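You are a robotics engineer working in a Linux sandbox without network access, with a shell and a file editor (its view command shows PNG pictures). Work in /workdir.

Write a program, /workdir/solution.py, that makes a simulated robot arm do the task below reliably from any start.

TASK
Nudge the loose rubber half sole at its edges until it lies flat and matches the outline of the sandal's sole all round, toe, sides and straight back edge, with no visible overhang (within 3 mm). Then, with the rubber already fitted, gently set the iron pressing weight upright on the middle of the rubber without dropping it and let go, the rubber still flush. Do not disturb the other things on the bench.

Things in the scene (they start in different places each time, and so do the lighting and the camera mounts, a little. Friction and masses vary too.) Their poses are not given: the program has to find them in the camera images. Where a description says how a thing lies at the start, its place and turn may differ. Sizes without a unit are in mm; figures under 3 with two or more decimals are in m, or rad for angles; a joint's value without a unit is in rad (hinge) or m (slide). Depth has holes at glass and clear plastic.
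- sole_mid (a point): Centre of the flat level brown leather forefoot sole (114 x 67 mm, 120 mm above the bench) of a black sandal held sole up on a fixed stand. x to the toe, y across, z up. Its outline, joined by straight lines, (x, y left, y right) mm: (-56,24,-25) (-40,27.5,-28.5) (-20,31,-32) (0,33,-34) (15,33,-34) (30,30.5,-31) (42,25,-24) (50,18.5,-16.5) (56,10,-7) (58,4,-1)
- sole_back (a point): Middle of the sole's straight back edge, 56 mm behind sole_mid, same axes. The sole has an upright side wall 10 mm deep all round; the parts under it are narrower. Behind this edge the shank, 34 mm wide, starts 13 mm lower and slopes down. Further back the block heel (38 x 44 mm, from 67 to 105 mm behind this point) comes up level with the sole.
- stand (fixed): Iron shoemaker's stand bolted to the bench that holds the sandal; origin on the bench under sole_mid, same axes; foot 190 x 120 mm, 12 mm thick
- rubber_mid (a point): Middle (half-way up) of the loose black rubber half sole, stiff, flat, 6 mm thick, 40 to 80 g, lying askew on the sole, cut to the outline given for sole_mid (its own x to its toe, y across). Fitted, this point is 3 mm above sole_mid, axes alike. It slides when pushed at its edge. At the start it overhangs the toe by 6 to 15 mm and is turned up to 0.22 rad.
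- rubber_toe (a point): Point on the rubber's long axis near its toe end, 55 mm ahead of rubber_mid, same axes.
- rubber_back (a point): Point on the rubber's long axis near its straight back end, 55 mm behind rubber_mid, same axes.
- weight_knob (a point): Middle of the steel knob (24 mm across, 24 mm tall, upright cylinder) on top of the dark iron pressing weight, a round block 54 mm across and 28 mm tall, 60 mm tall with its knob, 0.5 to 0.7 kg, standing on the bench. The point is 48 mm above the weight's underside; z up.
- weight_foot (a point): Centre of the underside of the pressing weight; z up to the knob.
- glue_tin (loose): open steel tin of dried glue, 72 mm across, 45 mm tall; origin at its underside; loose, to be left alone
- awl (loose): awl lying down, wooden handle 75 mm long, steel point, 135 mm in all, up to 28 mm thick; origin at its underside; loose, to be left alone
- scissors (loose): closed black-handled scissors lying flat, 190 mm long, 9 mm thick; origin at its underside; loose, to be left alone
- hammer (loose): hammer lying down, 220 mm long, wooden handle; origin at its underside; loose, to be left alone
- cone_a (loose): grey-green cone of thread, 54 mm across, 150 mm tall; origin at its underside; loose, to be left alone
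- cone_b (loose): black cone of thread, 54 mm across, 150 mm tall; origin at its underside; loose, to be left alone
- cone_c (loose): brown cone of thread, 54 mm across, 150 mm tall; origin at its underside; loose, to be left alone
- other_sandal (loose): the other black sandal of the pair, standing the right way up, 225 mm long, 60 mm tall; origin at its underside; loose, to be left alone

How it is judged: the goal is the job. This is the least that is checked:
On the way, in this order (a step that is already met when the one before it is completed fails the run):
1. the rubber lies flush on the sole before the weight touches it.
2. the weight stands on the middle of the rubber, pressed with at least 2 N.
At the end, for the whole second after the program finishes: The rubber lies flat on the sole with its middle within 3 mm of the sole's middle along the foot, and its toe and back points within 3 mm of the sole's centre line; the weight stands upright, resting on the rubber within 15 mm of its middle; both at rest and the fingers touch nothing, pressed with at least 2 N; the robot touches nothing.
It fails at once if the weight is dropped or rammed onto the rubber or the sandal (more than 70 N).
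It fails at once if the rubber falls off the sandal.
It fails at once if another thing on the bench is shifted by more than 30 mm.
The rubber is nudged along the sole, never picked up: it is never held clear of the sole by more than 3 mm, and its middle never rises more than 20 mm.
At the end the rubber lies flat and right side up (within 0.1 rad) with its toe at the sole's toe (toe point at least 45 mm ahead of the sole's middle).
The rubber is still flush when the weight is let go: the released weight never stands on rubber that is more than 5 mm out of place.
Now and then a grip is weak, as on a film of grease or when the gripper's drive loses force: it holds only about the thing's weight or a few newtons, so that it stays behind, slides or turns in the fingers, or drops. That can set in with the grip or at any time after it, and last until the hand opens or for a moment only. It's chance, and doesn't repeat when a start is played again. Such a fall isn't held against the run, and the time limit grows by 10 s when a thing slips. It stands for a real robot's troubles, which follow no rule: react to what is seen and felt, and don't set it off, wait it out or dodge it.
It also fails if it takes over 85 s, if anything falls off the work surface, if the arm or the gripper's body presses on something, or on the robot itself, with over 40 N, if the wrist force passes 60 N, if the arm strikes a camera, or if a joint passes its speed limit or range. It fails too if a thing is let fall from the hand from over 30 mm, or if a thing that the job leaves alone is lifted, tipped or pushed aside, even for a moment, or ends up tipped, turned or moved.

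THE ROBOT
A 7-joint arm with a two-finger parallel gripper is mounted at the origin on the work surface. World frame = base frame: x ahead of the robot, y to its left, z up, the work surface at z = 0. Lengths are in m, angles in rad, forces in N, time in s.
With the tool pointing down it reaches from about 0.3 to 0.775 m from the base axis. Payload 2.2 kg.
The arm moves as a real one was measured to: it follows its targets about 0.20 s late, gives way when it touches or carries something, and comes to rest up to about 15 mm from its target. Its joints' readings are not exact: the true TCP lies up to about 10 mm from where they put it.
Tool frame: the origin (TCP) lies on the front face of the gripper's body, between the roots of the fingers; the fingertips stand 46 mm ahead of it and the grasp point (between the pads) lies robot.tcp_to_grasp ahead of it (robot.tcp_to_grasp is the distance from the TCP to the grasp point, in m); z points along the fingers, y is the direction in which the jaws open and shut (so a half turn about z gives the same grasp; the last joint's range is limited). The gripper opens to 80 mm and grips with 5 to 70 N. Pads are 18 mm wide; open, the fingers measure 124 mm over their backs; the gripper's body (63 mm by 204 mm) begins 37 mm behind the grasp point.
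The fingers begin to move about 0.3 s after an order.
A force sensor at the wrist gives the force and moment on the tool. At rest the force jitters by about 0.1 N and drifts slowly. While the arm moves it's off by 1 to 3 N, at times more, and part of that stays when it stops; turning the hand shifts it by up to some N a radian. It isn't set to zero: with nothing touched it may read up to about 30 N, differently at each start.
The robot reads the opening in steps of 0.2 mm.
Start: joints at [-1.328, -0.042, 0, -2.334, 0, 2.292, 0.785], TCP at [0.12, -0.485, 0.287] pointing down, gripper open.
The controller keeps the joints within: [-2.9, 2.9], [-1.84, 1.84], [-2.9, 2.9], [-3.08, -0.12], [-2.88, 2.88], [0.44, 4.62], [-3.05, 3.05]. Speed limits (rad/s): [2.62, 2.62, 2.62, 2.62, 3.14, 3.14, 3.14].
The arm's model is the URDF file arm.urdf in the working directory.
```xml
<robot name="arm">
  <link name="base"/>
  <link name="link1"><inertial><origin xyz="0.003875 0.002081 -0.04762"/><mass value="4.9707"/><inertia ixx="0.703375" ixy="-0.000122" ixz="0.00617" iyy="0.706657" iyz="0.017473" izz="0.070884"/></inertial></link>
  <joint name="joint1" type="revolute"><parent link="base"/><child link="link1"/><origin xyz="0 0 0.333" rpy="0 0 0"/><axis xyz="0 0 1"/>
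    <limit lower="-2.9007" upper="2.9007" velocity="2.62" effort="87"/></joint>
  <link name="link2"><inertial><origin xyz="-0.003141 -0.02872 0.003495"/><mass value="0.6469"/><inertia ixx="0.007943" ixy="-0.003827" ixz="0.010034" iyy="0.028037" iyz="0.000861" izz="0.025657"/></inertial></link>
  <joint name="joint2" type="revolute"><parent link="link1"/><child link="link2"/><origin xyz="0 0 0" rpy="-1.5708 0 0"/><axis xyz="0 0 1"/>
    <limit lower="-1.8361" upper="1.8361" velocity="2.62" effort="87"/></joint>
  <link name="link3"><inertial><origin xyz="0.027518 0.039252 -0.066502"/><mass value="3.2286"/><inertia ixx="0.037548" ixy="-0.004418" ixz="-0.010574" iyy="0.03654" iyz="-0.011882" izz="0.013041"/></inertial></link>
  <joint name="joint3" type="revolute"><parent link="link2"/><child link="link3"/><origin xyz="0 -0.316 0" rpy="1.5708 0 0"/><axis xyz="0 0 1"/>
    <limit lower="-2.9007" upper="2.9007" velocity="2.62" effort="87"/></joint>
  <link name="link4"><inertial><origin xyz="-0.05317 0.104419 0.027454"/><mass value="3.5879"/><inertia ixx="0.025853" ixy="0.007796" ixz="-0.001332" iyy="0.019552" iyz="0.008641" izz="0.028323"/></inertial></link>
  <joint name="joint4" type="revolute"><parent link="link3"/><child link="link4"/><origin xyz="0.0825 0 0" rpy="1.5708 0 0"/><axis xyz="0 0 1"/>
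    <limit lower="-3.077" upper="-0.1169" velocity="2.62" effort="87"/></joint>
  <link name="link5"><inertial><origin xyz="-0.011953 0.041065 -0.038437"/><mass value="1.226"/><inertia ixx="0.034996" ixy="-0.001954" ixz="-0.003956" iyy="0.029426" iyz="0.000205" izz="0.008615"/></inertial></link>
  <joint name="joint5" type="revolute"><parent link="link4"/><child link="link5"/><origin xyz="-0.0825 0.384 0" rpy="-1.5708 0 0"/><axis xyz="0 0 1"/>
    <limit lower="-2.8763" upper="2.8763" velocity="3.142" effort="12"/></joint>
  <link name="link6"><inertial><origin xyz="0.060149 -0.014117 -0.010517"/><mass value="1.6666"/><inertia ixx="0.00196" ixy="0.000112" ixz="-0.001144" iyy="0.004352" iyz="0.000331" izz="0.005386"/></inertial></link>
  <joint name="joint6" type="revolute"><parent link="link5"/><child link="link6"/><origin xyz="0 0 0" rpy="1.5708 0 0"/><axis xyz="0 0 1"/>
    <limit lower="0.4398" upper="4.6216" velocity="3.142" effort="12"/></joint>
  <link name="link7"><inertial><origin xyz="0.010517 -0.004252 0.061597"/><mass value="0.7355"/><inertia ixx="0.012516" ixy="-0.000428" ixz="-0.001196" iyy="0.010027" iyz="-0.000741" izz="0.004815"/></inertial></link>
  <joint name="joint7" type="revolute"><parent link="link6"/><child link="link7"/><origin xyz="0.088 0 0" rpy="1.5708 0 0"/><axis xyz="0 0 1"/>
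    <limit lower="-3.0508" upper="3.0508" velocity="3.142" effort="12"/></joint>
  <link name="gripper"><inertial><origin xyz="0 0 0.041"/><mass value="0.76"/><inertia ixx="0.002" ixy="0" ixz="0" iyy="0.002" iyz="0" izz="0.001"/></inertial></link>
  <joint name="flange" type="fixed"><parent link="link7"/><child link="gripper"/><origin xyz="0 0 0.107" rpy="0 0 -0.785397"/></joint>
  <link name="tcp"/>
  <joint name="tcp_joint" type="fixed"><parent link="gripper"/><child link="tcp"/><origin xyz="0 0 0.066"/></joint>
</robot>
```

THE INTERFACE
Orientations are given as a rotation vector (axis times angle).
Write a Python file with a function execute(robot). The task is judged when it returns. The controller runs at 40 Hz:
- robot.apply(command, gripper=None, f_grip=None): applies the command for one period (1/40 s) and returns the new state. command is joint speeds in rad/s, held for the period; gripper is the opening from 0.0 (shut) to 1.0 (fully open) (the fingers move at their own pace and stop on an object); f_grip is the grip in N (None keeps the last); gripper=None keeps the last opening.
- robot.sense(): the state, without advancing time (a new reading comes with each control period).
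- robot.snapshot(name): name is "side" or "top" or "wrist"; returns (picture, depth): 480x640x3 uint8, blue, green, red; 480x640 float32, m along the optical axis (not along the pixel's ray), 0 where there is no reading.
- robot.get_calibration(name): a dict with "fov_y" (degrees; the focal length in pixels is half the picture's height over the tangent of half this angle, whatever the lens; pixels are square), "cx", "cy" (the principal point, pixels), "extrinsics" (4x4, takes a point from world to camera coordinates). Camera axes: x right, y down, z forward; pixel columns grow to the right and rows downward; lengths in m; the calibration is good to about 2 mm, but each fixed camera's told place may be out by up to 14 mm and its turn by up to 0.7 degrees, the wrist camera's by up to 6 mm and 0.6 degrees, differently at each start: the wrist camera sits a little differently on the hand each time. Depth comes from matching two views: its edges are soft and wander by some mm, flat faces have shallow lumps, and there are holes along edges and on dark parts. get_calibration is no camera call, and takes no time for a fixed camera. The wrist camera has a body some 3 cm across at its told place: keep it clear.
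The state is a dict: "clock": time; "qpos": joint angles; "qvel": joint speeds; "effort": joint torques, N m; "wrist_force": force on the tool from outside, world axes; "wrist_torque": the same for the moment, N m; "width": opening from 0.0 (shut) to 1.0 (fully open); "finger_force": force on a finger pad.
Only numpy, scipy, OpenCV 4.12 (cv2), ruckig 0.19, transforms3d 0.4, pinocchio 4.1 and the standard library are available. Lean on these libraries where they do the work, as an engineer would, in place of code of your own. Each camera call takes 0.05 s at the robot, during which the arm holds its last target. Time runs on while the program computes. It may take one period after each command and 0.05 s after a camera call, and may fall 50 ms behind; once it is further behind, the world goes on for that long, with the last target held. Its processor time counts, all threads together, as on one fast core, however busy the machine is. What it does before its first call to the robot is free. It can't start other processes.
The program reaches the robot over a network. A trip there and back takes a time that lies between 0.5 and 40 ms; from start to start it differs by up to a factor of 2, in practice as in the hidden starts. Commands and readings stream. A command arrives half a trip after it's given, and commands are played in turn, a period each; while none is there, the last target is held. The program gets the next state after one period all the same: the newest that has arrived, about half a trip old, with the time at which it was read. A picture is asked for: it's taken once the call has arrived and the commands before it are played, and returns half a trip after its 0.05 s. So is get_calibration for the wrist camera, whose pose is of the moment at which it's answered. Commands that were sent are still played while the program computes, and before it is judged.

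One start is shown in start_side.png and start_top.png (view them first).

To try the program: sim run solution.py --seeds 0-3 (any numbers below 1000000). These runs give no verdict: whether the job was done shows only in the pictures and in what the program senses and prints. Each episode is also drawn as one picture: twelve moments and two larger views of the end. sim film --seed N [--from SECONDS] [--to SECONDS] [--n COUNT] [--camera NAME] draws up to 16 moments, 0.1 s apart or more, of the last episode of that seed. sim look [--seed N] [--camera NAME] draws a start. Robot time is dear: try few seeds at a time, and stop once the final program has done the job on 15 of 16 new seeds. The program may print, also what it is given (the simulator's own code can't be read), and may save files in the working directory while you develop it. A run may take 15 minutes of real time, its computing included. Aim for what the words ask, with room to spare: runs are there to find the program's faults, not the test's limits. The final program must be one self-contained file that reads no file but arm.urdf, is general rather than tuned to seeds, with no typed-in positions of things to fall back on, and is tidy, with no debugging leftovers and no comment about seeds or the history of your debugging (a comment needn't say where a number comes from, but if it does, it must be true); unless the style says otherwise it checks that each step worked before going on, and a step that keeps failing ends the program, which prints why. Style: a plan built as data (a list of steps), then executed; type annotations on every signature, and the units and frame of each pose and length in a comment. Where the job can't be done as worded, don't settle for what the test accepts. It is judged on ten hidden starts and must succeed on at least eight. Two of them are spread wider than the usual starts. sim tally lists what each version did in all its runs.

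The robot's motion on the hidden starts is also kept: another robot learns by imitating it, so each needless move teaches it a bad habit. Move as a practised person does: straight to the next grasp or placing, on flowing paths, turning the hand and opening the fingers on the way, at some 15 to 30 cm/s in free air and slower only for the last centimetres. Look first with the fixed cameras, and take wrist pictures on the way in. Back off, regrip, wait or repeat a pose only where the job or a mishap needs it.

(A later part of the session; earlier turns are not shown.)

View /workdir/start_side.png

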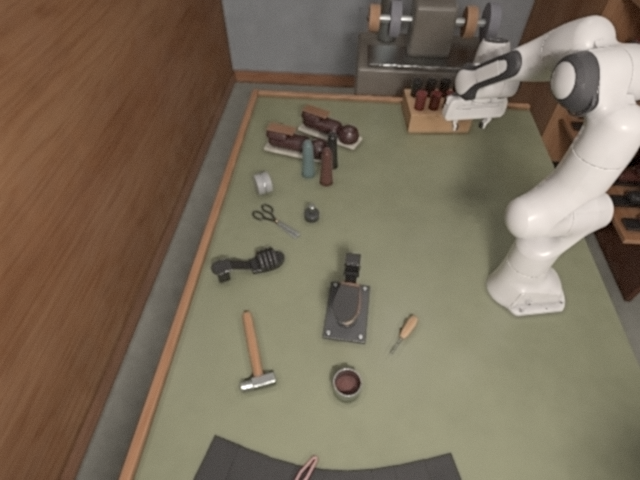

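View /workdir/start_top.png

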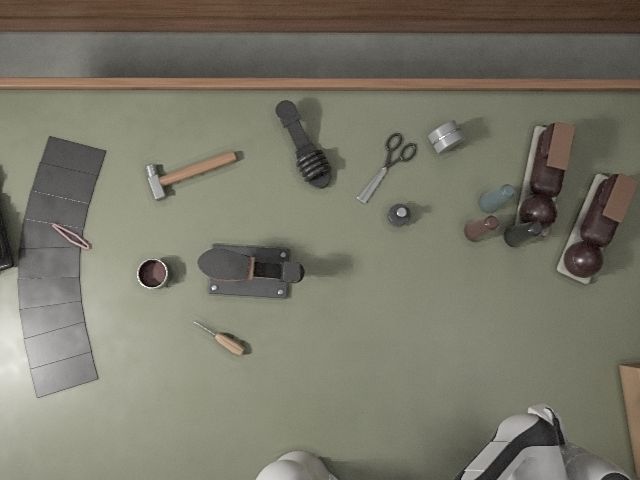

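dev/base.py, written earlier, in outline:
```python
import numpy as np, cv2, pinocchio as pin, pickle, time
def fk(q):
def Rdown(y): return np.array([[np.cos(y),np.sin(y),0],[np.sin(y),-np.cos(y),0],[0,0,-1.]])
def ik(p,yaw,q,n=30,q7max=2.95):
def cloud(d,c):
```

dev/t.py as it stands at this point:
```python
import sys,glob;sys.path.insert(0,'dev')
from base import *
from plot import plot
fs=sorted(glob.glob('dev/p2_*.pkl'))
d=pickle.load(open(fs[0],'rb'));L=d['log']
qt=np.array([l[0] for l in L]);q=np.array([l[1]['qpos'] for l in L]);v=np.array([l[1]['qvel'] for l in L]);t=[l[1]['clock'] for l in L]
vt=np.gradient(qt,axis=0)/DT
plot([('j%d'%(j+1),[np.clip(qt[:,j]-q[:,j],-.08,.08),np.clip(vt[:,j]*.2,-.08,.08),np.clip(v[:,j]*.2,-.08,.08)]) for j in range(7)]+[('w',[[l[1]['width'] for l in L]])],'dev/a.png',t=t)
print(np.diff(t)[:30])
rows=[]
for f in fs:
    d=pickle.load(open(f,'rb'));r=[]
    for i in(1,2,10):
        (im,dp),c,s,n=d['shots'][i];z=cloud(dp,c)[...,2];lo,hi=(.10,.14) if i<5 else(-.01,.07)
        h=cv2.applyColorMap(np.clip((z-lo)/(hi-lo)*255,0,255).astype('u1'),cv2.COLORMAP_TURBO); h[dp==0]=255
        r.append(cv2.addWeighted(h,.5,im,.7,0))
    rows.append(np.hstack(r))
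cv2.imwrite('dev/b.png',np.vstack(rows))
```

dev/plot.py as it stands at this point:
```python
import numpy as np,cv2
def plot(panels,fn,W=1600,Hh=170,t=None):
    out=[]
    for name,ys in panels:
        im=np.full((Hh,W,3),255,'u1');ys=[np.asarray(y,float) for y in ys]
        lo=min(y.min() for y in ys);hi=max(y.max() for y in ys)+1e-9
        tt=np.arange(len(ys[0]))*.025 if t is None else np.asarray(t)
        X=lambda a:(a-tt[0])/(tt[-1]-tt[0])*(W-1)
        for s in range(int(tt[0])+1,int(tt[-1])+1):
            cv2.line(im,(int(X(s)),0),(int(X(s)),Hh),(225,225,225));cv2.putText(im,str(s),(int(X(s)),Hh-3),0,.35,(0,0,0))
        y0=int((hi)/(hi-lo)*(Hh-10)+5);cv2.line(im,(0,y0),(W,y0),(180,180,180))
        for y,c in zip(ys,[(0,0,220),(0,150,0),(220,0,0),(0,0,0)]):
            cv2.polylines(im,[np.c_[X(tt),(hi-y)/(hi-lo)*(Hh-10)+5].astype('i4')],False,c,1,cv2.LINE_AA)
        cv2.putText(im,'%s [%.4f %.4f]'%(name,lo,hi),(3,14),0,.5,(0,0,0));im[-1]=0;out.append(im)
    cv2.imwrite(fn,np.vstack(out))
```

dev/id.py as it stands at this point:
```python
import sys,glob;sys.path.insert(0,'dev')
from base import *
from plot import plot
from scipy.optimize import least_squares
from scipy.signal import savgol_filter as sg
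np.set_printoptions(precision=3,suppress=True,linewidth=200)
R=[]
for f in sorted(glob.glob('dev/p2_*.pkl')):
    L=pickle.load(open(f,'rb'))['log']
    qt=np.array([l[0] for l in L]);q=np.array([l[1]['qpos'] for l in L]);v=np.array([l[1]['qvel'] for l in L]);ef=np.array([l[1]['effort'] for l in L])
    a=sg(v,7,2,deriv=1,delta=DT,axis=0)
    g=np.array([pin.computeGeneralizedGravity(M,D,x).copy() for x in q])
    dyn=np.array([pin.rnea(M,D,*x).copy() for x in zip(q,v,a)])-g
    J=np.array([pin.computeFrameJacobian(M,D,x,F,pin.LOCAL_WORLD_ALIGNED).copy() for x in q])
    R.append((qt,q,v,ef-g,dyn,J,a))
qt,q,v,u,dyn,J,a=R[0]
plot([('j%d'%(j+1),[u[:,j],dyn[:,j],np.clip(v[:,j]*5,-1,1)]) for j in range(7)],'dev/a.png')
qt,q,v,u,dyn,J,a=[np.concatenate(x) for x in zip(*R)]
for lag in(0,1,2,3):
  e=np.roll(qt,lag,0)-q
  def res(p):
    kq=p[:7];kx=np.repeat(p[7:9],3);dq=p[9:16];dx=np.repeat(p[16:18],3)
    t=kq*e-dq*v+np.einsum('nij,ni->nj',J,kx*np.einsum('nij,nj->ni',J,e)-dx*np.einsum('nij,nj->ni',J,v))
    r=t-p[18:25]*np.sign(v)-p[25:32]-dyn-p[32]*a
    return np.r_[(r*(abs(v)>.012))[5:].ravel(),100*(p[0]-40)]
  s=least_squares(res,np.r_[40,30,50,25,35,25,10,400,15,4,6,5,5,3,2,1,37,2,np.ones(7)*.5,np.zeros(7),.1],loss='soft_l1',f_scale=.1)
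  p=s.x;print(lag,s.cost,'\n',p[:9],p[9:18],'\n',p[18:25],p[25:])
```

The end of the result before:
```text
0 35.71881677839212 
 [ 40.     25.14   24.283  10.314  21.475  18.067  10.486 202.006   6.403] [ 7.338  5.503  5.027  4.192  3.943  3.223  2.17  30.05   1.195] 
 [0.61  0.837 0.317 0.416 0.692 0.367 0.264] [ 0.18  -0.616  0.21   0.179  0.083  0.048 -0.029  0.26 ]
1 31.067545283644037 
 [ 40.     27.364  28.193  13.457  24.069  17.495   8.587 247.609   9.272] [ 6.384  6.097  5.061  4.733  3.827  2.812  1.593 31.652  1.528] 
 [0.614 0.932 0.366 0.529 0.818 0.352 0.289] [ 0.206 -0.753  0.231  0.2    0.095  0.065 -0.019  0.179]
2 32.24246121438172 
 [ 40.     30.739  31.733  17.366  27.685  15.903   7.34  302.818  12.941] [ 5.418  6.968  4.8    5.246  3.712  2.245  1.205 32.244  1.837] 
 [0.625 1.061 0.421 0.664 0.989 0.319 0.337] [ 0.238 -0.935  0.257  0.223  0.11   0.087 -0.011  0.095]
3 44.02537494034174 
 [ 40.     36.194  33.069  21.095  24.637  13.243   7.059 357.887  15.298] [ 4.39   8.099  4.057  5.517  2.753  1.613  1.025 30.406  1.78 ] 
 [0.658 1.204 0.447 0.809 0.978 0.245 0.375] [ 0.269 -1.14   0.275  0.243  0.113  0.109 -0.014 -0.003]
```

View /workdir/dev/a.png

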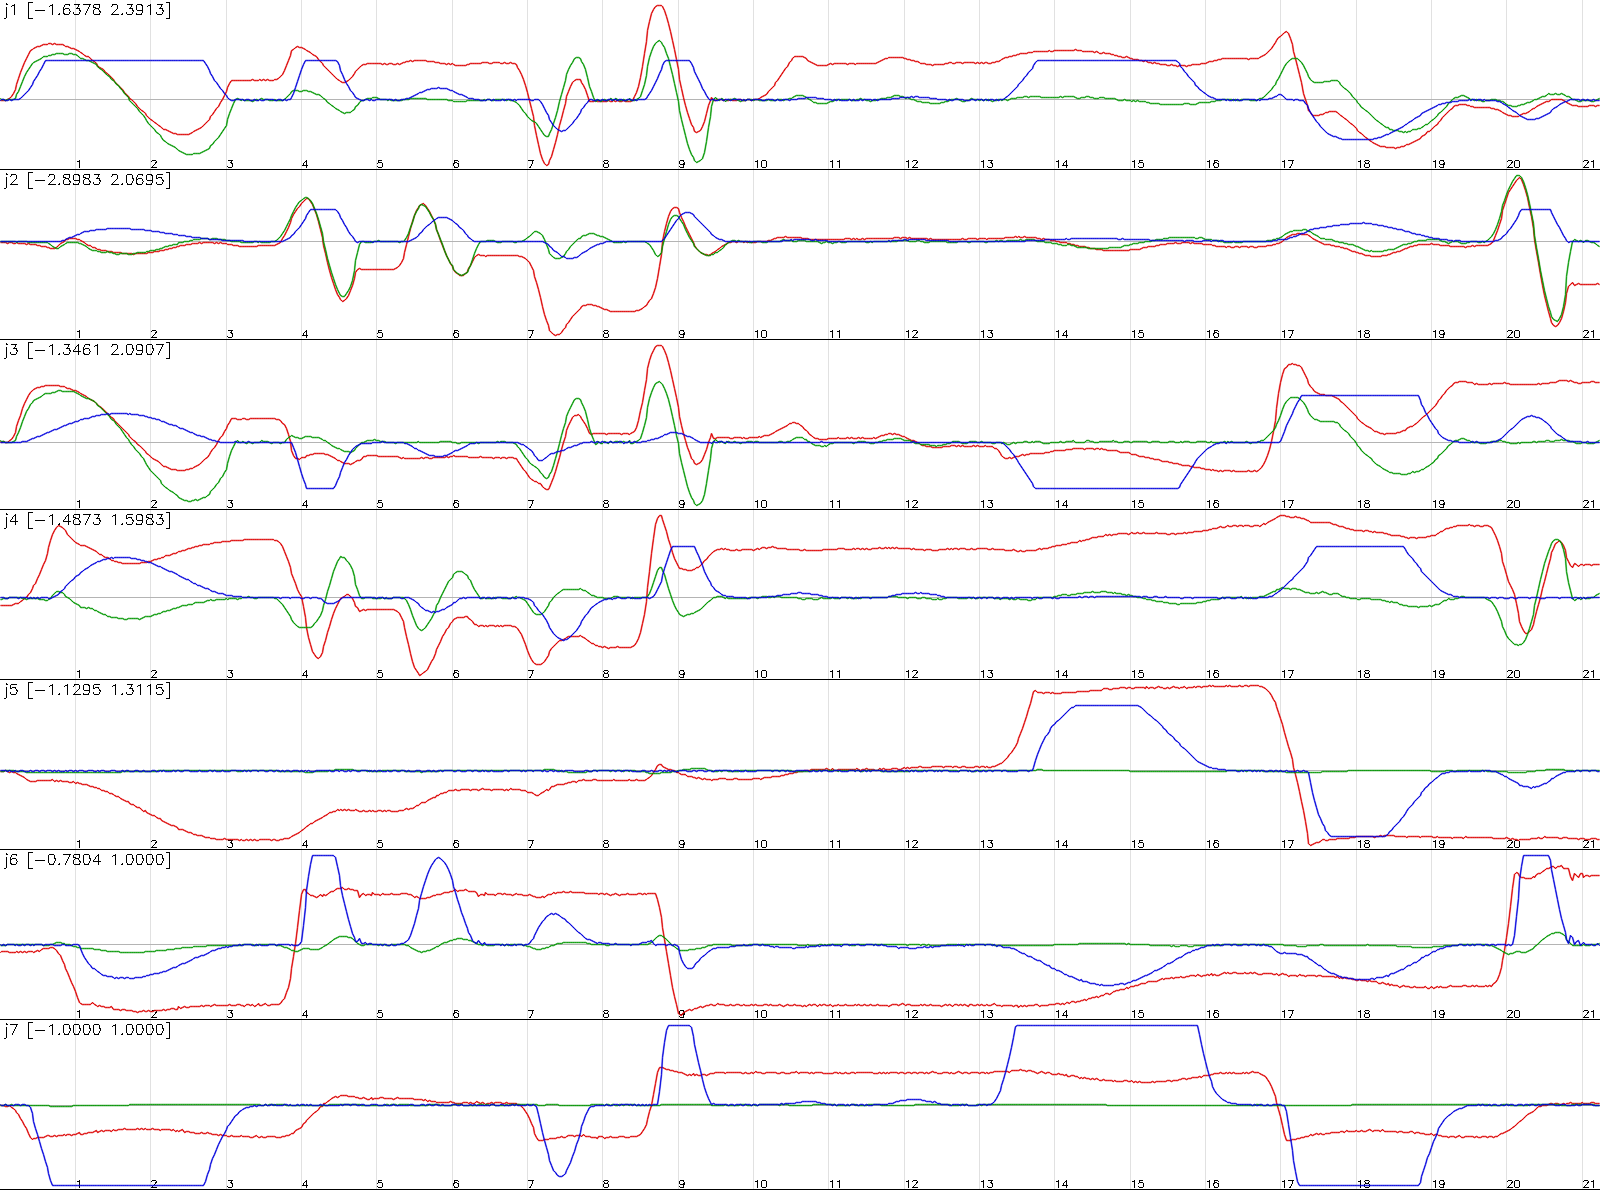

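```bash
cd /workdir; sed -i '/^for lag in/,$d' dev/id.py; cat >> dev/id.py <<'E'
for lag in(0,1,1.5,2,2.5,3):
  i=int(lag);e=(1-lag+i)*np.roll(qt,i,0)+(lag-i)*np.roll(qt,i+1,0)-q
  def res(p):
    kq=p[:7];kx=np.repeat(p[7:9],3);dq=p[9:16];dx=np.repeat(p[16:18],3)
    t=kq*e-dq*v+np.einsum('nij,ni->nj',J,kx*np.einsum('nij,nj->ni',J,e)-dx*np.einsum('nij,nj->ni',J,v))
    return (t-u+p[18:25])[5:].ravel()
  s=least_squares(res,np.r_[40,30,50,25,35,25,10,400,15,4,6,5,5,3,2,1,37,2,np.zeros(7)],loss='soft_l1',f_scale=.05)
  p=s.x;print(lag,s.cost,np.median(abs(s.fun.reshape(-1,7)),0),'\n',p[:9],p[9:18],'\n',p[18:25])
for j in range(7):
  k=abs(v[:,j])>.012;A=np.c_[np.sign(v[k,j]),np.ones(k.sum()),v[k,j],a[k,j]];y=(u-dyn)[k,j];w=np.linalg.lstsq(A,y,rcond=None)[0];print(j,w,(A@w-y).std())
E
python3 dev/id.py
```

```text
0 106.07344087467311 [0.131 0.176 0.165 0.106 0.081 0.035 0.136] 
 [ 36.212  38.559  47.742  28.626  40.515  26.988  11.232 183.423   6.999] [ 6.993  6.945  9.294  7.796  6.883  4.311  1.958 27.815  1.543] 
 [ 0.147 -0.455  0.119  0.123 -0.046  0.025 -0.008]
1 112.81651424353171 [0.108 0.135 0.126 0.081 0.062 0.03  0.089] 
 [ 36.457  38.342  51.441  28.429  38.872  26.875  12.396 215.054   8.889] [ 6.206  6.962  8.834  7.198  5.734  3.78   1.962 28.057  1.682] 
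 [ 0.124 -0.393  0.11   0.087 -0.045  0.011 -0.   ]
1.5 121.54565509404677 [0.096 0.117 0.111 0.071 0.052 0.029 0.07 ] 
 [ 36.541  38.305  52.731  28.202  37.943  26.842  12.521 233.888   9.891] [ 5.79   7.064  8.412  6.87   5.17   3.514  1.865 28.028  1.723] 
 [ 0.109 -0.357  0.099  0.065 -0.044  0.002 -0.001]
2 134.9572376881801 [0.09  0.096 0.101 0.059 0.043 0.028 0.049] 
 [ 36.063  38.363  54.01   27.799  36.983  26.9    12.494 255.894  10.881] [ 5.231  7.257  7.941  6.521  4.636  3.27   1.75  28.011  1.73 ] 
 [ 0.093 -0.315  0.084  0.041 -0.042 -0.007 -0.002]
2.5 155.03493066965075 [0.1   0.087 0.096 0.051 0.039 0.029 0.036] 
 [ 34.66   38.97   54.821  27.491  36.589  27.007  12.735 265.943  11.217] [ 4.488  7.419  7.358  6.141  4.181  3.013  1.663 26.27   1.619] 
 [ 0.091 -0.291  0.08   0.031 -0.039 -0.012  0.001]
3 180.4724528473888 [0.121 0.098 0.098 0.052 0.038 0.028 0.037] 
 [ 33.831  40.502  54.03   28.015  37.197  26.808  13.654 240.646  10.534] [ 3.834  7.392  6.598  5.762  3.843  2.706  1.644 21.087  1.372] 
 [ 0.123 -0.322  0.106  0.064 -0.034 -0.005  0.007]
0 [ 0.775  0.186 -0.941  0.041] 0.29311947378352476
1 [ 1.224 -1.273 -0.036  0.107] 0.11284102533610585
2 [ 0.511  0.123 -0.163 -0.157] 0.3008476366792975
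3 [0.928 0.185 0.118 0.089] 0.13213346067045037
4 [ 1.153  0.074 -0.158 -0.071] 0.07771701870843768
5 [0.593 0.036 0.299 0.06 ] 0.10712653576974734
6 [ 0.401  0.015 -0.083  0.028] 0.016850721420893947
```

```bash
cd /workdir; sed -i '/^for lag in/,$d' dev/id.py; cat >> dev/id.py <<'E'
st=(abs(qt-np.roll(qt,12,0)).max(1)<1e-9)&(abs(v).max(1)<.006);e=qt-q
def tq(p,e,v): return p[:7]*e-p[9:16]*v+np.einsum('nij,ni->nj',J,np.repeat(p[7:9],3)*np.einsum('nij,nj->ni',J,e)-np.repeat(p[16:18],3)*np.einsum('nij,nj->ni',J,v))
s=least_squares(lambda p:(tq(np.r_[p[:9],np.zeros(9)],e,v)-u+p[9:])[st].ravel(),np.r_[40,30,50,25,35,25,10,400,15,np.zeros(7)])
print(s.x,s.fun.reshape(-1,7).std(0));K=s.x[:9];b=s.x[9:]
n=len(q)//3
for r in range(3):
 for lag in(0,1,2,3,4):
  e=np.roll(qt,lag,0)-q
  s=least_squares(lambda p:(tq(np.r_[K,p],e,v)-u+b)[r*n+6:(r+1)*n].ravel(),np.r_[4,6,5,5,3,2,1,37,2.],loss='soft_l1',f_scale=.05)
  print(r,lag,s.cost,s.x)
E
python3 dev/id.py
```

```text
[ 36.57   36.803  55.448  27.871  33.93   25.649  10.397 317.752  14.339   0.049  -0.198   0.046  -0.041  -0.042  -0.032  -0.01 ] [0.14  0.083 0.135 0.08  0.029 0.048 0.008]
0 0 45.42723686248789 [ 7.061  9.591 10.809  7.918  5.604  4.208  1.912 49.965  2.995]
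0 1 27.949806855860015 [ 6.16   8.771  9.443  7.334  4.927  3.648  1.686 42.702  2.627]
0 2 14.495325342784506 [ 5.318  7.906  8.029  6.772  4.117  3.064  1.432 35.186  2.272]
0 3 11.25338572564707 [ 4.373  7.411  6.634  6.1    3.323  2.471  1.221 27.75   1.88 ]
0 4 18.295462389332712 [ 3.362  6.945  5.318  5.334  2.65   1.851  1.023 20.399  1.478]
1 0 48.61103053532604 [ 7.139  9.905 10.822  8.026  5.715  4.158  1.936 49.729  2.976]
1 1 30.643819020597203 [ 6.177  9.061  9.477  7.366  5.071  3.623  1.73  42.812  2.592]
1 2 17.10803001964313 [ 5.291  7.974  8.157  6.721  4.33   3.037  1.507 35.393  2.215]
1 3 13.961272228253764 [ 4.298  7.51   6.708  5.995  3.577  2.436  1.291 28.212  1.825]
1 4 20.363258643148832 [ 3.31   6.891  5.356  5.212  2.836  1.81   1.063 20.996  1.443]
2 0 47.102474652561135 [ 7.191  9.529 10.84   8.319  5.504  4.092  1.857 49.359  3.031]
2 1 28.87167570547403 [ 6.239  8.775  9.508  7.608  4.852  3.558  1.649 42.384  2.65 ]
2 2 15.093601203667543 [ 5.385  7.991  8.153  6.921  4.112  2.981  1.417 34.965  2.281]
2 3 12.463971664192925 [ 4.269  7.512  6.829  6.134  3.421  2.418  1.243 28.09   1.863]
2 4 19.233752827668205 [ 3.229  6.97   5.526  5.336  2.716  1.827  1.043 21.068  1.464]
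```

```bash
cd /workdir; cat > dev/t.py <<'E'
import sys,glob;sys.path.insert(0,'dev')
from base import *
np.set_printoptions(precision=2,suppress=True,linewidth=200)
S=[]
for f in sorted(glob.glob('dev/probe_*.pkl')):
    d=pickle.load(open(f,'rb'));S.append((d['wrist'][0],d['wrist'][1],d['s']))
for f in sorted(glob.glob('dev/p2_*.pkl')):
    d=pickle.load(open(f,'rb'));S+=[d['shots'][i][:3] for i in(1,2,9)]
ims=[]
for (im,dp),c,s in S:
    T=np.linalg.inv(fk(s['qpos']));P=(cloud(dp,c)@T[:3,:3].T+T[:3,3])*1e3
    k=(dp>0)&(dp<.125)&(abs(P[...,0])<25);k[:300]=0;Q=P[k];o=[]
    for sg in(-1,1):
        A=Q[Q[:,1]*sg>0];zt=np.percentile(A[:,2],99);B=A[(A[:,2]>zt-14)&(A[:,2]<zt-3)]
        xf=np.percentile(B[:,0],75);C=B[B[:,0]<xf-3];yi=sg*np.percentile(C[:,1]*sg,50);o+=[xf,yi,zt]
    o=np.array(o);print(o,(o[:3]+o[3:])/2,o[4]-o[1])
    if len(ims)<2:
        I=np.full((600,1600,3),255,'u1')
        for p,col in zip(Q,im[k]):
            if p[2]>10:
                cv2.circle(I,(int(800+p[1]*12),int((p[2]-10)*12)),0,(0,0,int(np.clip((p[0]+10)*12,0,255))))
                if p[1]>0:cv2.circle(I,(int(950+p[0]*12),int((p[2]-10)*12)),0,(255,0,0))
                if p[2]>30:cv2.circle(I,(int(800+p[1]*6),int(500+p[0]*6)),0,(0,120,0))
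        ims.append(I)
cv2.imwrite('dev/a.png',np.vstack(ims))
E
python3 dev/t.py
```

View /workdir/dev/a.png

```text
[  8.66 -41.46  48.8    8.13  39.67  49.05] [ 8.4  -0.89 48.92] 81.12758260884075
[  4.99 -39.58  47.86   4.62  41.7   50.11] [ 4.81  1.06 48.99] 81.27686037403564
[  5.6  -45.99  49.32   5.61  35.4   49.88] [ 5.61 -5.29 49.6 ] 81.38867988415967
[  3.93 -41.24  48.88   2.94  39.94  50.86] [ 3.44 -0.65 49.87] 81.18495350708365
[ 12.45 -40.27  49.97  11.47  40.91  52.03] [11.96  0.32 51.  ] 81.17787963985496
[  9.06 -41.87  50.66   9.05  39.47  53.12] [ 9.05 -1.2  51.89] 81.34618074739572
[  8.66 -41.56  47.5    8.04  39.72  48.82] [ 8.35 -0.92 48.16] 81.27979910086509
[  8.77 -41.54  47.62   8.    39.82  49.  ] [ 8.39 -0.86 48.31] 81.35952693956466
[  8.89 -41.52  45.96   8.01  39.71  48.57] [ 8.45 -0.9  47.26] 81.2249964084597
[  5.61 -45.91  48.51   5.71  35.45  49.55] [ 5.66 -5.23 49.03] 81.3653262859952
[  5.49 -45.92  49.41   5.59  35.41  50.12] [ 5.54 -5.25 49.77] 81.32608537982122
[  5.65 -45.81  49.1    5.67  35.34  49.61] [ 5.66 -5.23 49.36] 81.14419813548963
[  3.74 -41.21  50.3    3.2   40.04  49.83] [ 3.47 -0.59 50.06] 81.25468196321489
[  3.82 -41.36  49.83   3.15  40.1   50.11] [ 3.49 -0.63 49.97] 81.45497597396256
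[  3.78 -41.26  49.47   3.15  40.04  50.18] [ 3.47 -0.61 49.83] 81.299694809979
```

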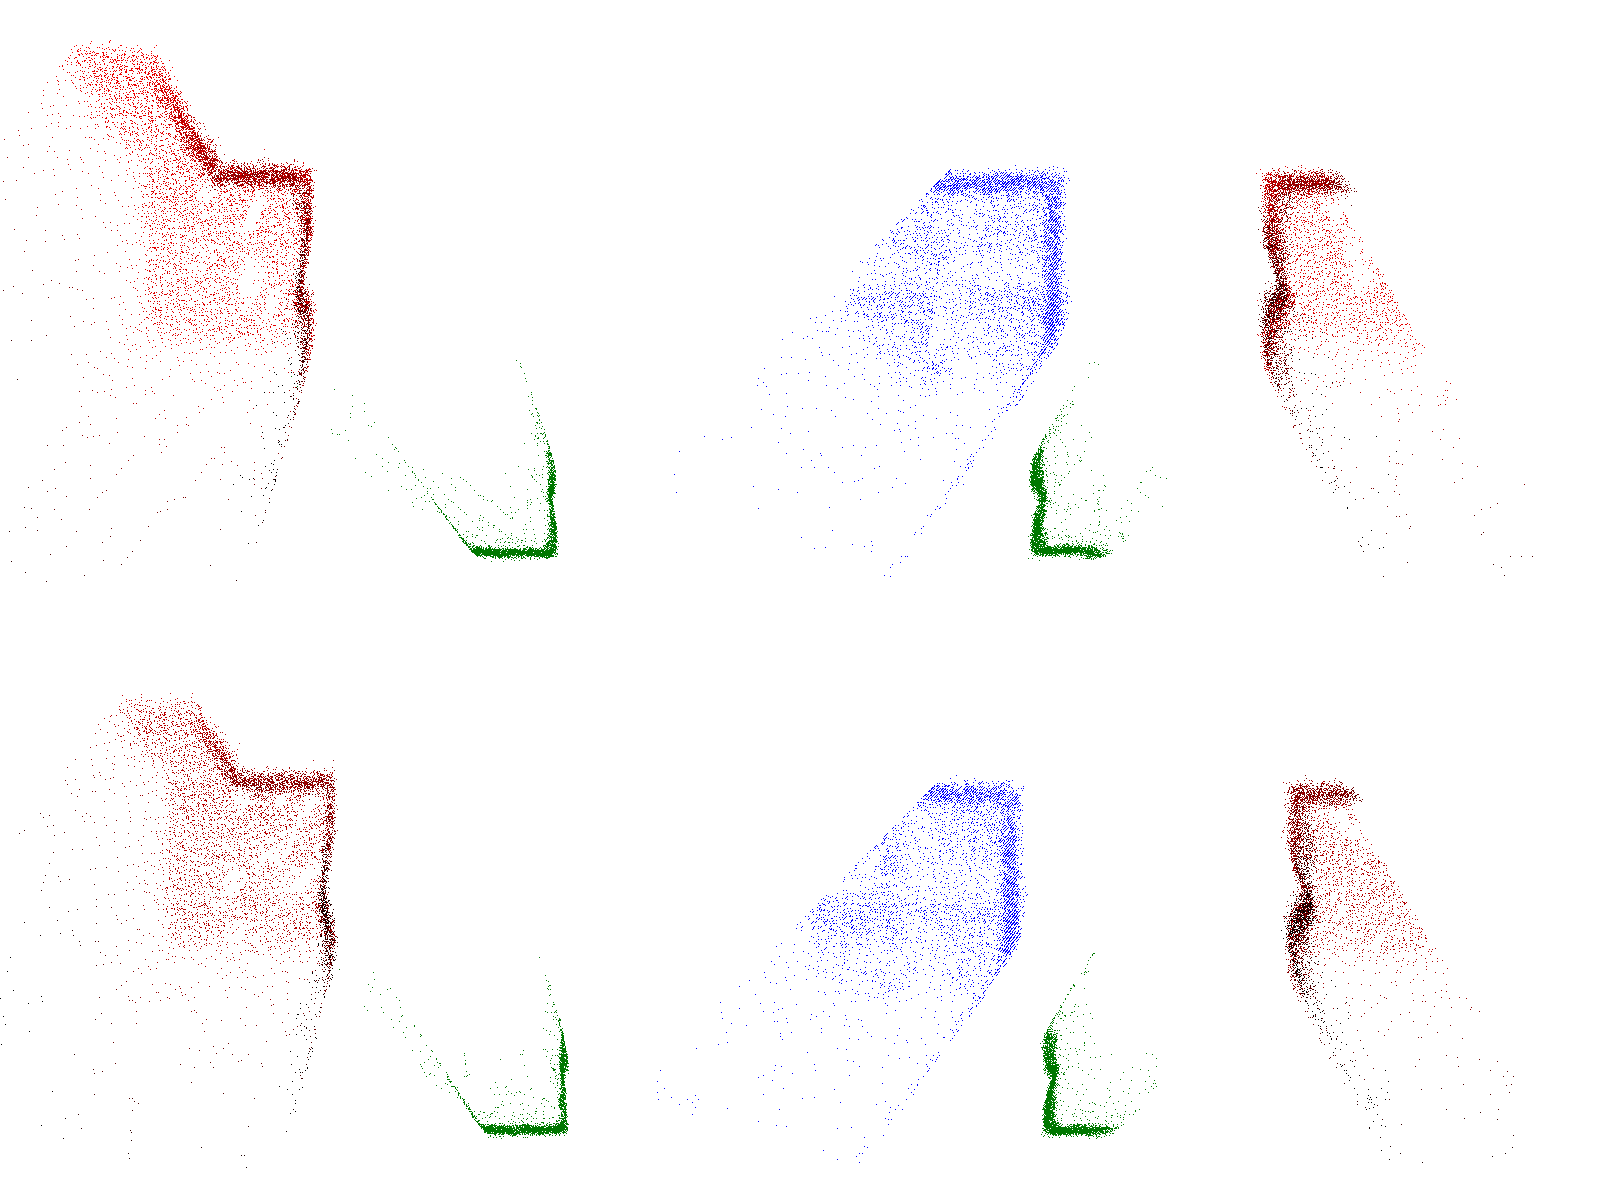

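```bash
cd /workdir; sed -i '/^ims=/,$d' dev/t.py; cat >> dev/t.py <<'E'
ims=[]
for (im,dp),c,s in S:
    T=np.linalg.inv(fk(s['qpos']));P=(cloud(dp,c)@T[:3,:3].T+T[:3,3])*1e3
    k=(dp>0)&(dp<.125)&(abs(P[...,0])<25);k[:300]=0;Q=P[k];o=[];C=(T@np.linalg.inv(c['extrinsics']));f=240/np.tan(np.radians(c['fov_y'])/2)
    def mode(x):
        h,e=np.histogram(x,np.arange(x.min(),x.max()+1,.25));m=e[np.argmax(np.convolve(h,np.ones(5),'same'))]+.125
        for i in range(3):m=x[abs(x-m)<1].mean()
        return m
    for sg in(-1,1):
        A=Q[(Q[:,1]*sg>0)&(Q[:,2]>18)];xf=mode(A[:,0]);B=A[A[:,0]<xf-2.5];yi=mode(B[:,1]);B=B[((B[:,1]-yi)*sg>2)&((B[:,1]-yi)*sg<7)];zs=mode(B[:,2])
        zz=np.arange(30,52,.05);pts=np.array([[xf,yi+sg*dy,z] for dy in(3,4,5,6) for z in zz])/1e3;pc=(pts-C[:3,3])@C[:3,:3]
        u=pc[:,0]/pc[:,2]*f+c['cx'];v=pc[:,1]/pc[:,2]*f+c['cy']
        g=cv2.remap(cv2.GaussianBlur(im[...,1].astype('f4'),(0,0),1),u.reshape(4,-1).astype('f4'),v.reshape(4,-1).astype('f4'),1).mean(0)
        zt=zz[np.argmax(g[8:]-g[:-8])+4]
        o+=[xf,yi,zs,zt]
    o=np.array(o);print(o,(o[:4]+o[4:])/2,o[5]-o[1],o[3]-o[2],o[7]-o[6])
E
python3 dev/t.py
```

```text
[  8.85 -41.37  24.68  39.15   8.47  39.71  25.3   39.5 ] [ 8.66 -0.83 24.99 39.33] 81.08449831886952 14.466168504654952 14.202003591354085
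[  5.   -39.46  25.24  39.75   4.95  41.75  26.27  40.35] [ 4.98  1.15 25.75 40.05] 81.21686028497854 14.510186012228825 14.08238298091874
[  5.82 -45.83  26.42  40.35   5.94  35.41  26.58  40.65] [ 5.88 -5.21 26.5  40.5 ] 81.23358734455918 13.932176100917804 14.067139256970716
[  3.87 -41.13  28.11  42.2    3.21  39.85  27.66  41.95] [ 3.54 -0.64 27.88 42.08] 80.9799932159559 14.090888637438788 14.294455056417071
[ 12.53 -40.25  30.08  44.2   11.66  40.72  30.12  44.25] [12.09  0.23 30.1  44.23] 80.96946128866401 14.118698700426403 14.134517167347962
[  9.18 -41.84  31.88  46.05   9.17  39.36  32.21  46.35] [ 9.17 -1.24 32.05 46.2 ] 81.20286468197394 14.174582989887266 14.13541369061491
[  8.82 -41.38  24.66  39.1    8.51  39.73  25.24  39.4 ] [ 8.67 -0.83 24.95 39.25] 81.11218052510999 14.44217935332573 14.160160252910682
[  8.9  -41.38  24.64  39.     8.48  39.76  25.26  39.45] [ 8.69 -0.81 24.95 39.23] 81.14474054512209 14.356997649201844 14.194962712771062
[  8.94 -41.42  24.65  39.2    8.52  39.73  25.25  39.4 ] [ 8.73 -0.85 24.95 39.3 ] 81.14497405260397 14.552992631749419 14.147758436302546
[  5.81 -45.79  26.39  40.35   5.93  35.42  26.53  40.65] [ 5.87 -5.18 26.46 40.5 ] 81.20658328085624 13.960587909949375 14.124730716858096
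[  5.78 -45.77  26.41  40.45   5.83  35.44  26.56  40.8 ] [ 5.8  -5.17 26.49 40.63] 81.20691438393553 14.041925342519246 14.236660380185743
[  5.8  -45.76  26.41  40.35   5.9   35.31  26.53  40.75] [ 5.85 -5.22 26.47 40.55] 81.07088872037633 13.93751762718276 14.220065718165813
[  3.86 -41.16  28.16  42.     3.26  39.94  27.68  41.9 ] [ 3.56 -0.61 27.92 41.95] 81.10502828517002 13.841505281960917 14.218019248633844
[  3.85 -41.22  28.17  42.1    3.2   39.96  27.62  42.  ] [ 3.53 -0.63 27.89 42.05] 81.18132990874219 13.933911945840858 14.381256752064061
[  3.87 -41.21  28.09  42.25   3.23  39.92  27.62  41.95] [ 3.55 -0.65 27.86 42.1 ] 81.13367373370218 14.15658866441201 14.327078497793476
```

```bash
cd /workdir; cat > dev/p_head.py <<'E'
"""Fit the rubber half sole on the sandal, then stand the pressing weight on it.

Units are m, rad, N and s. Frames:
  base  the robot's base, z up, the bench at z = 0;
  tool  origin at the TCP, z along the fingers, y across the jaws;
  sole  origin at the middle of the sole's face, x to the toe, y across, z up.
A flat pose is (x, y, yaw). A hand pose is (x, y, z, yaw) in the base frame: the point between
the fingertips, fingers straight down, and the heading of the tool's x axis (the camera's side).
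"""
from __future__ import annotations

from dataclasses import dataclass
from typing import Any, Callable

import cv2
import numpy as np
import pinocchio as pin
from scipy import ndimage

Array = np.ndarray

# The things (m). OUTLINE is the sole's and the rubber's, each in its own frame, anticlockwise.
STATIONS = np.array([(-56, 24, -25), (-40, 27.5, -28.5), (-20, 31, -32), (0, 33, -34), (15, 33, -34),
                     (30, 30.5, -31), (42, 25, -24), (50, 18.5, -16.5), (56, 10, -7), (58, 4, -1)]) / 1000
OUTLINE = np.vstack([STATIONS[:, [0, 2]], STATIONS[::-1, :2]])
HEEL = np.array([(-161, -22), (-123, -22), (-123, 22), (-161, 22)]) / 1000  # its top face, sole frame
SOLE_HEIGHT = 0.120
RUBBER_THICKNESS = 0.006
BLOCK_RADIUS, BLOCK_HEIGHT = 0.027, 0.028
KNOB_RADIUS, WEIGHT_HEIGHT = 0.012, 0.060

# The hand (m, tool frame).
TIP = 0.046           # TCP to fingertips
JAW_SPAN = 0.080      # full opening
PAD_HALF = 0.009      # half a pad's width
PAD_SHOULDER = 0.028  # TCP to the ledge where a pad begins

DT = 1 / 40


class Failure(Exception):
    """A step could not be done; the message says why."""


def wrap(angle: float) -> float:
    return (angle + np.pi) % (2 * np.pi) - np.pi


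def turn(angle: float) -> Array:
    c, s = np.cos(angle), np.sin(angle)
    return np.array([[c, -s], [s, c]])


def from_frame(pose: Array, points: Array) -> Array:
    """Points (x, y) given in the flat pose's frame, expressed in its parent frame."""
    return np.asarray(points) @ turn(pose[2]).T + pose[:2]


def into_frame(pose: Array, points: Array) -> Array:
    """The inverse of from_frame."""
    return (np.asarray(points) - pose[:2]) @ turn(pose[2])


E
cat > dev/p_arm.py <<'E'
# ---------------------------------------------------------------------------------- the arm

@dataclass
class Stroke:
    """A minimum-jerk change of the hand pose. Strokes that overlap add up to a flowing path."""
    start: float     # s, on the arm's clock
    duration: float  # s
    shift: Array     # change of hand pose, base frame

    def at(self, time: float) -> Array:
        """Rows: the shift made so far, its rate and its acceleration."""
        u = min(max((time - self.start) / self.duration, 0.0), 1.0)
        return np.outer([u ** 3 * (10 - 15 * u + 6 * u * u), 30 * (u * (1 - u)) ** 2 / self.duration,
                         60 * u * (1 - u) * (1 - 2 * u) / self.duration ** 2], self.shift)


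class Arm:
    """Makes the hand follow strokes, offsetting the soft servo's lag, friction and sag."""

    # Servo model, fitted to logged joint torques.
    JOINT_STIFFNESS = np.array([37, 37, 55, 28, 34, 26, 10.4])        # N m/rad
    TOOL_STIFFNESS = np.array([320, 320, 320, 14, 14, 14])            # N/m, N m/rad
    FRICTION = np.array([0.65, 1.15, 0.45, 0.88, 1.05, 0.52, 0.37])   # N m
    TORQUE_BIAS = np.array([0.15, -1.1, 0.1, 0.2, 0.1, 0.05, 0.02])   # N m
    DELAY, DAMPING_LAG = 0.07, 0.125                                  # s
    GAIN, TRIM_RATE = 0.6, 3.0                                        # on the joint error: 1, 1/s
    MAX_RATE = 1.9                                                    # rad/s, of any joint's target

    def __init__(self, robot: Any, model: pin.Model) -> None:
        self.robot, self.model, self.data = robot, model, model.createData()
        self.frame = model.getFrameId("tcp")
        self.state = robot.sense()
        self.history = [self.state]
        self.target = np.array(self.state["qpos"])  # the servo's joint target
        self.wanted = self.target.copy()            # joints of the hand pose wanted DELAY from now
        self.trail = [(0.0, self.wanted)]
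        self.origin = self.hand()                   # hand pose before the strokes
        self.strokes: list[Stroke] = []
        self.time = 0.0
        self.drive = np.zeros(7)                    # share of each joint's friction fed forward
        self.trim = np.zeros(7)                     # N m, the integral of the joint error
        self.trimming = True
        self.load = self.carried = 0.0              # N: the weight to bear, and the part borne so far
        self.opening, self.grip = JAW_SPAN, 20.0    # orders to the fingers: m, N

    def tool(self, joints: Array) -> Array:
        """4x4 pose of the tool in the base frame."""
        pin.framesForwardKinematics(self.model, self.data, joints)
        return self.data.oMf[self.frame].homogeneous

    def hand(self) -> Array:
        """The measured hand pose."""
        tool = self.tool(self.state["qpos"])
        return np.r_[tool[:3, 3] + TIP * tool[:3, 2], np.arctan2(tool[1, 0], tool[0, 0])]

    def gap(self) -> float:
        """The measured opening, m."""
        return self.state["width"] * JAW_SPAN

    def force(self, periods: int = 3) -> Array:
        """The wrist force, base axes, averaged over the last periods; it is not zeroed."""
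        return np.mean([state["wrist_force"] for state in self.history[-periods:]], axis=0)

    def goal(self) -> Array:
        """The hand pose at which the strokes end."""
        return self.origin + sum(stroke.shift for stroke in self.strokes)

    def end(self) -> float:
        """The time at which the strokes end."""
        return max([self.time + self.DELAY] + [s.start + s.duration for s in self.strokes])

    def go(self, pose: Array, overlap: float = 0.0, speed: float = 0.22, least: float = 0.5) -> Stroke:
        """Queue a stroke to a hand pose, starting `overlap` s before the others end; `speed` is its mean."""
        shift = pose - self.goal()
        length = float(np.linalg.norm(shift[:3]))
        duration = max(least, length / speed, 2.6 * length ** 0.5, abs(shift[3]) / 0.9)
        self.strokes.append(Stroke(max(self.end() - overlap, self.time + self.DELAY), duration, shift))
        return self.strokes[-1]

    def halt(self) -> None:
        """Drop the strokes and stay where the hand is."""
        self.origin, self.strokes = np.r_[self.hand()[:3], self.path(self.time)[0, 3]], []
        self.drive[:] = 0.0

    def path(self, time: float) -> Array:
        """Rows: the wanted hand pose at a time, its rate and its acceleration."""
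        motion = sum((stroke.at(time) for stroke in self.strokes), np.zeros((3, 4)))
        motion[0] += self.origin
        return motion

    def run(self, until: float | None = None, stop: Callable[[], bool] | None = None) -> bool:
        """Play the strokes to a time (their end by default); True if `stop` cut them short."""
        until = self.end() if until is None else until
        while self.time < until:
            self.tick()
            if stop is not None and stop():
                return True
        return False

    def tick(self) -> None:
        """One control period."""
        ahead = self.time + self.DELAY
        while self.strokes and self.strokes[0].start + self.strokes[0].duration < self.time:
            self.origin = self.origin + self.strokes.pop(0).shift
        pose, rate, acceleration = self.path(ahead)
        down = np.diag([1.0, -1.0, -1.0])
        down[:2, :2] = turn(pose[3]) @ down[:2, :2]
        for _ in range(2):
            tool = self.tool(self.wanted)
            jacobian = pin.computeFrameJacobian(self.model, self.data, self.wanted, self.frame,
                                                pin.LOCAL_WORLD_ALIGNED)
            miss = np.r_[pose[:3] + [0, 0, TIP] - tool[:3, 3], pin.log3(down @ tool[:3, :3].T)]
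            # Joint 3 is left out, which keeps the elbow upright.
            inverse = np.linalg.pinv(jacobian * [1, 1, 0, 1, 1, 1, 1], rcond=0.01)
            self.wanted = np.clip(self.wanted + inverse @ miss, self.model.lowerPositionLimit + 0.1,
                                  self.model.upperPositionLimit - 0.1)
        speeds = inverse @ np.r_[rate[:3], 0, 0, rate[3]]
        accelerations = inverse @ np.r_[acceleration[:3], 0, 0, acceleration[3]]
        self.trail = self.trail[-8:] + [(ahead, self.wanted)]
        error = interpolate(self.trail, self.time) - self.state["qpos"]

        stiffness = np.diag(self.JOINT_STIFFNESS) + jacobian.T * self.TOOL_STIFFNESS @ jacobian
        self.drive += 0.5 * (np.tanh((speeds + 0.05 * accelerations) / 0.012) - self.drive)
        if self.trimming:
            self.trim = np.clip(0.99 * self.trim + self.TRIM_RATE * DT * stiffness @ error, -1.3 * self.FRICTION,
                                1.3 * self.FRICTION)
        self.carried += np.clip(self.load - self.carried, -20 * DT, 20 * DT)
        gravity = pin.computeGeneralizedGravity(self.model, self.data, self.wanted).copy()
        torque = (pin.rnea(self.model, self.data, self.wanted, speeds, accelerations) - gravity + self.trim
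                  + self.FRICTION * self.drive + self.TORQUE_BIAS + jacobian[2] * self.carried)
        target = self.wanted + self.DAMPING_LAG * speeds + self.GAIN * error + np.linalg.solve(stiffness, torque)

        command = (target - self.target) / DT
        command /= max(1.0, np.abs(command).max() / self.MAX_RATE)
        self.target = self.target + command * DT
        before = self.state["clock"]
        self.state = self.robot.apply(command, gripper=self.opening / JAW_SPAN, f_grip=self.grip)
        self.history = self.history[-40:] + [self.state]
        self.time += float(np.clip(self.state["clock"] - before, 0.2 * DT, 4 * DT))


def interpolate(samples: list[tuple[float, Array]], time: float) -> Array:
    """The vector at a time, from (time, vector) samples in order."""
    times, values = zip(*samples)
    return np.array([np.interp(time, times, column) for column in np.transpose(values)])


E
cat > dev/sur.py <<'E'
import sys;sys.path.insert(0,'dev')
exec(open('dev/p_head.py').read()+open('dev/p_arm.py').read())
from plot import plot
M=pin.buildModelFromUrdf('arm.urdf')
class Sur:
    def __init__(s,q,fs=1.,lag=2):
        s.q=np.array(q,float);s.v=np.zeros(7);s.t=0;s.T=[s.q.copy()]*(lag+2);s.D=M.createData();s.f=np.array([.75,1.22,.5,.93,1.15,.59,.4])*fs;s.lag=lag;s.z=np.zeros(7)
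    def sense(s):return dict(clock=s.t,qpos=s.q.copy(),wrist_force=np.zeros(3),width=1)
    def apply(s,c,**k):
        s.T.append(s.T[-1]+c*DT);h=.0025
        J=pin.computeFrameJacobian(M,s.D,s.q,M.getFrameId('tcp'),pin.LOCAL_WORLD_ALIGNED)
        K=np.diag(Arm.JOINT_STIFFNESS)+J.T*Arm.TOOL_STIFFNESS@J;B=np.diag([4.4,7.4,6.7,6.1,3.4,2.4,1.2])+J.T*np.array([28]*3+[1.9]*3)@J
        Mm=pin.crba(M,s.D,s.q);Mm=np.triu(Mm)+np.triu(Mm,1).T+.08*np.eye(7);A=np.linalg.inv(Mm+h*B)
        for i in range(10):
            tg=s.T[-2-s.lag]+(s.T[-1-s.lag]-s.T[-2-s.lag])*(i+1)/10
            v=A@(Mm@s.v+h*(K@(tg-s.q)-np.array([.2,-1.05,.1,.2,.07,.03,0])))+A@s.z
            for it in range(4):
                for j in range(7):
                    z=np.clip(s.z[j]-v[j]/A[j,j],-s.f[j]*h,s.f[j]*h);v=v+A[:,j]*(z-s.z[j]);s.z[j]=z
            s.v=v;s.q=s.q+h*v
        s.t+=DT;return s.sense()
def test(fs=1,lag=2,pl=False,**kw):
    r=Sur([-1.328,-.042,0,-2.334,0,2.292,.785],fs,lag);a=Arm(r,M);a.__dict__.update(kw);E=[]
    def rec():E.append(np.r_[a.hand()-a.path(a.time)[0],a.path(a.time)[0,2]]);return False
    a.go(np.array([.58,.1,.28,1.3]),speed=.26);a.go(np.array([.575,.08,.114,1.3]),.5);a.run(stop=rec);a.run(a.time+1,rec);n=len(E)
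    a.go(np.array([.575,.08,.15,1.3]));a.go(np.array([.6,.18,.15,1.3]),.3);a.go(np.array([.6,.18,.114,1.3]),.3);a.go(np.array([.595,.16,.114,1.3]),.1,.03);a.run(stop=rec);a.run(a.time+1,rec)
    a.go(np.array([.595,.16,.15,1.3]));a.go(np.array([.585,.13,.15,1.3]),.3);a.go(np.array([.585,.13,.114,1.3]),.3);a.run(stop=rec);a.run(a.time+1,rec)
    E=np.array(E)*1e3
    if pl:plot([(n,[E[:,i]]) for i,n in enumerate('x y z yaw zref'.split())],'dev/a.png')
    return E[n-60:,:4].std(0).round(2),abs(E[n-60:,:4]).max(0).round(2)
if __name__=='__main__':
  for g in(0,.6,1.2):
    for ki in(1,3,6):print(g,ki,test(GAIN=g,TRIM_RATE=ki),test(.8,3,GAIN=g,TRIM_RATE=ki))
  test(pl=True)
E
python3 dev/sur.py
```

View /workdir/dev/a.png

```text
0 1 (array([2.49, 1.8 , 1.47, 2.43]), array([6.09, 7.4 , 3.71, 9.51])) (array([2.17, 1.86, 2.67, 4.18]), array([ 6.93,  6.82,  6.01, 11.89]))
0 3 (array([2.16, 1.34, 1.69, 4.8 ]), array([ 5.3 ,  5.91,  4.41, 10.32])) (array([2.23, 2.03, 2.61, 4.36]), array([6.65, 7.75, 7.76, 9.96]))
0 6 (array([2.01, 1.59, 1.92, 5.1 ]), array([ 6.57,  7.09,  5.86, 14.79])) (array([2.54, 2.59, 3.42, 4.89]), array([ 5.98, 10.21,  8.18, 12.55]))
0.6 1 (array([1.37, 1.39, 0.97, 1.7 ]), array([4.74, 5.66, 2.49, 5.34])) (array([1.49, 1.65, 2.02, 3.02]), array([6.12, 5.89, 5.44, 8.62]))
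0.6 3 (array([1.4 , 1.38, 1.12, 1.94]), array([4.88, 5.41, 3.64, 6.98])) (array([2.12, 1.98, 2.15, 3.17]), array([6.77, 6.72, 5.62, 8.95]))
0.6 6 (array([1.41, 1.45, 1.67, 2.96]), array([5.28, 4.93, 4.88, 9.68])) (array([2.45, 2.91, 2.85, 4.01]), array([ 5.76,  9.81,  9.03, 10.16]))
1.2 1 (array([1.1 , 1.15, 1.02, 1.6 ]), array([4.33, 4.52, 2.29, 4.6 ])) (array([1.59, 2.11, 2.6 , 2.56]), array([6.19, 6.43, 7.4 , 8.27]))
1.2 3 (array([1.15, 1.19, 1.06, 1.97]), array([4.37, 4.29, 2.77, 6.15])) (array([2.03, 2.89, 2.99, 3.38]), array([6.53, 7.16, 9.39, 9.87]))
1.2 6 (array([1.19, 1.24, 1.2 , 2.85]), array([ 3.74,  4.14,  3.31, 11.88])) (array([3.37, 5.36, 3.78, 9.69]), array([ 8.3 ,  9.3 , 11.35, 18.45]))
```

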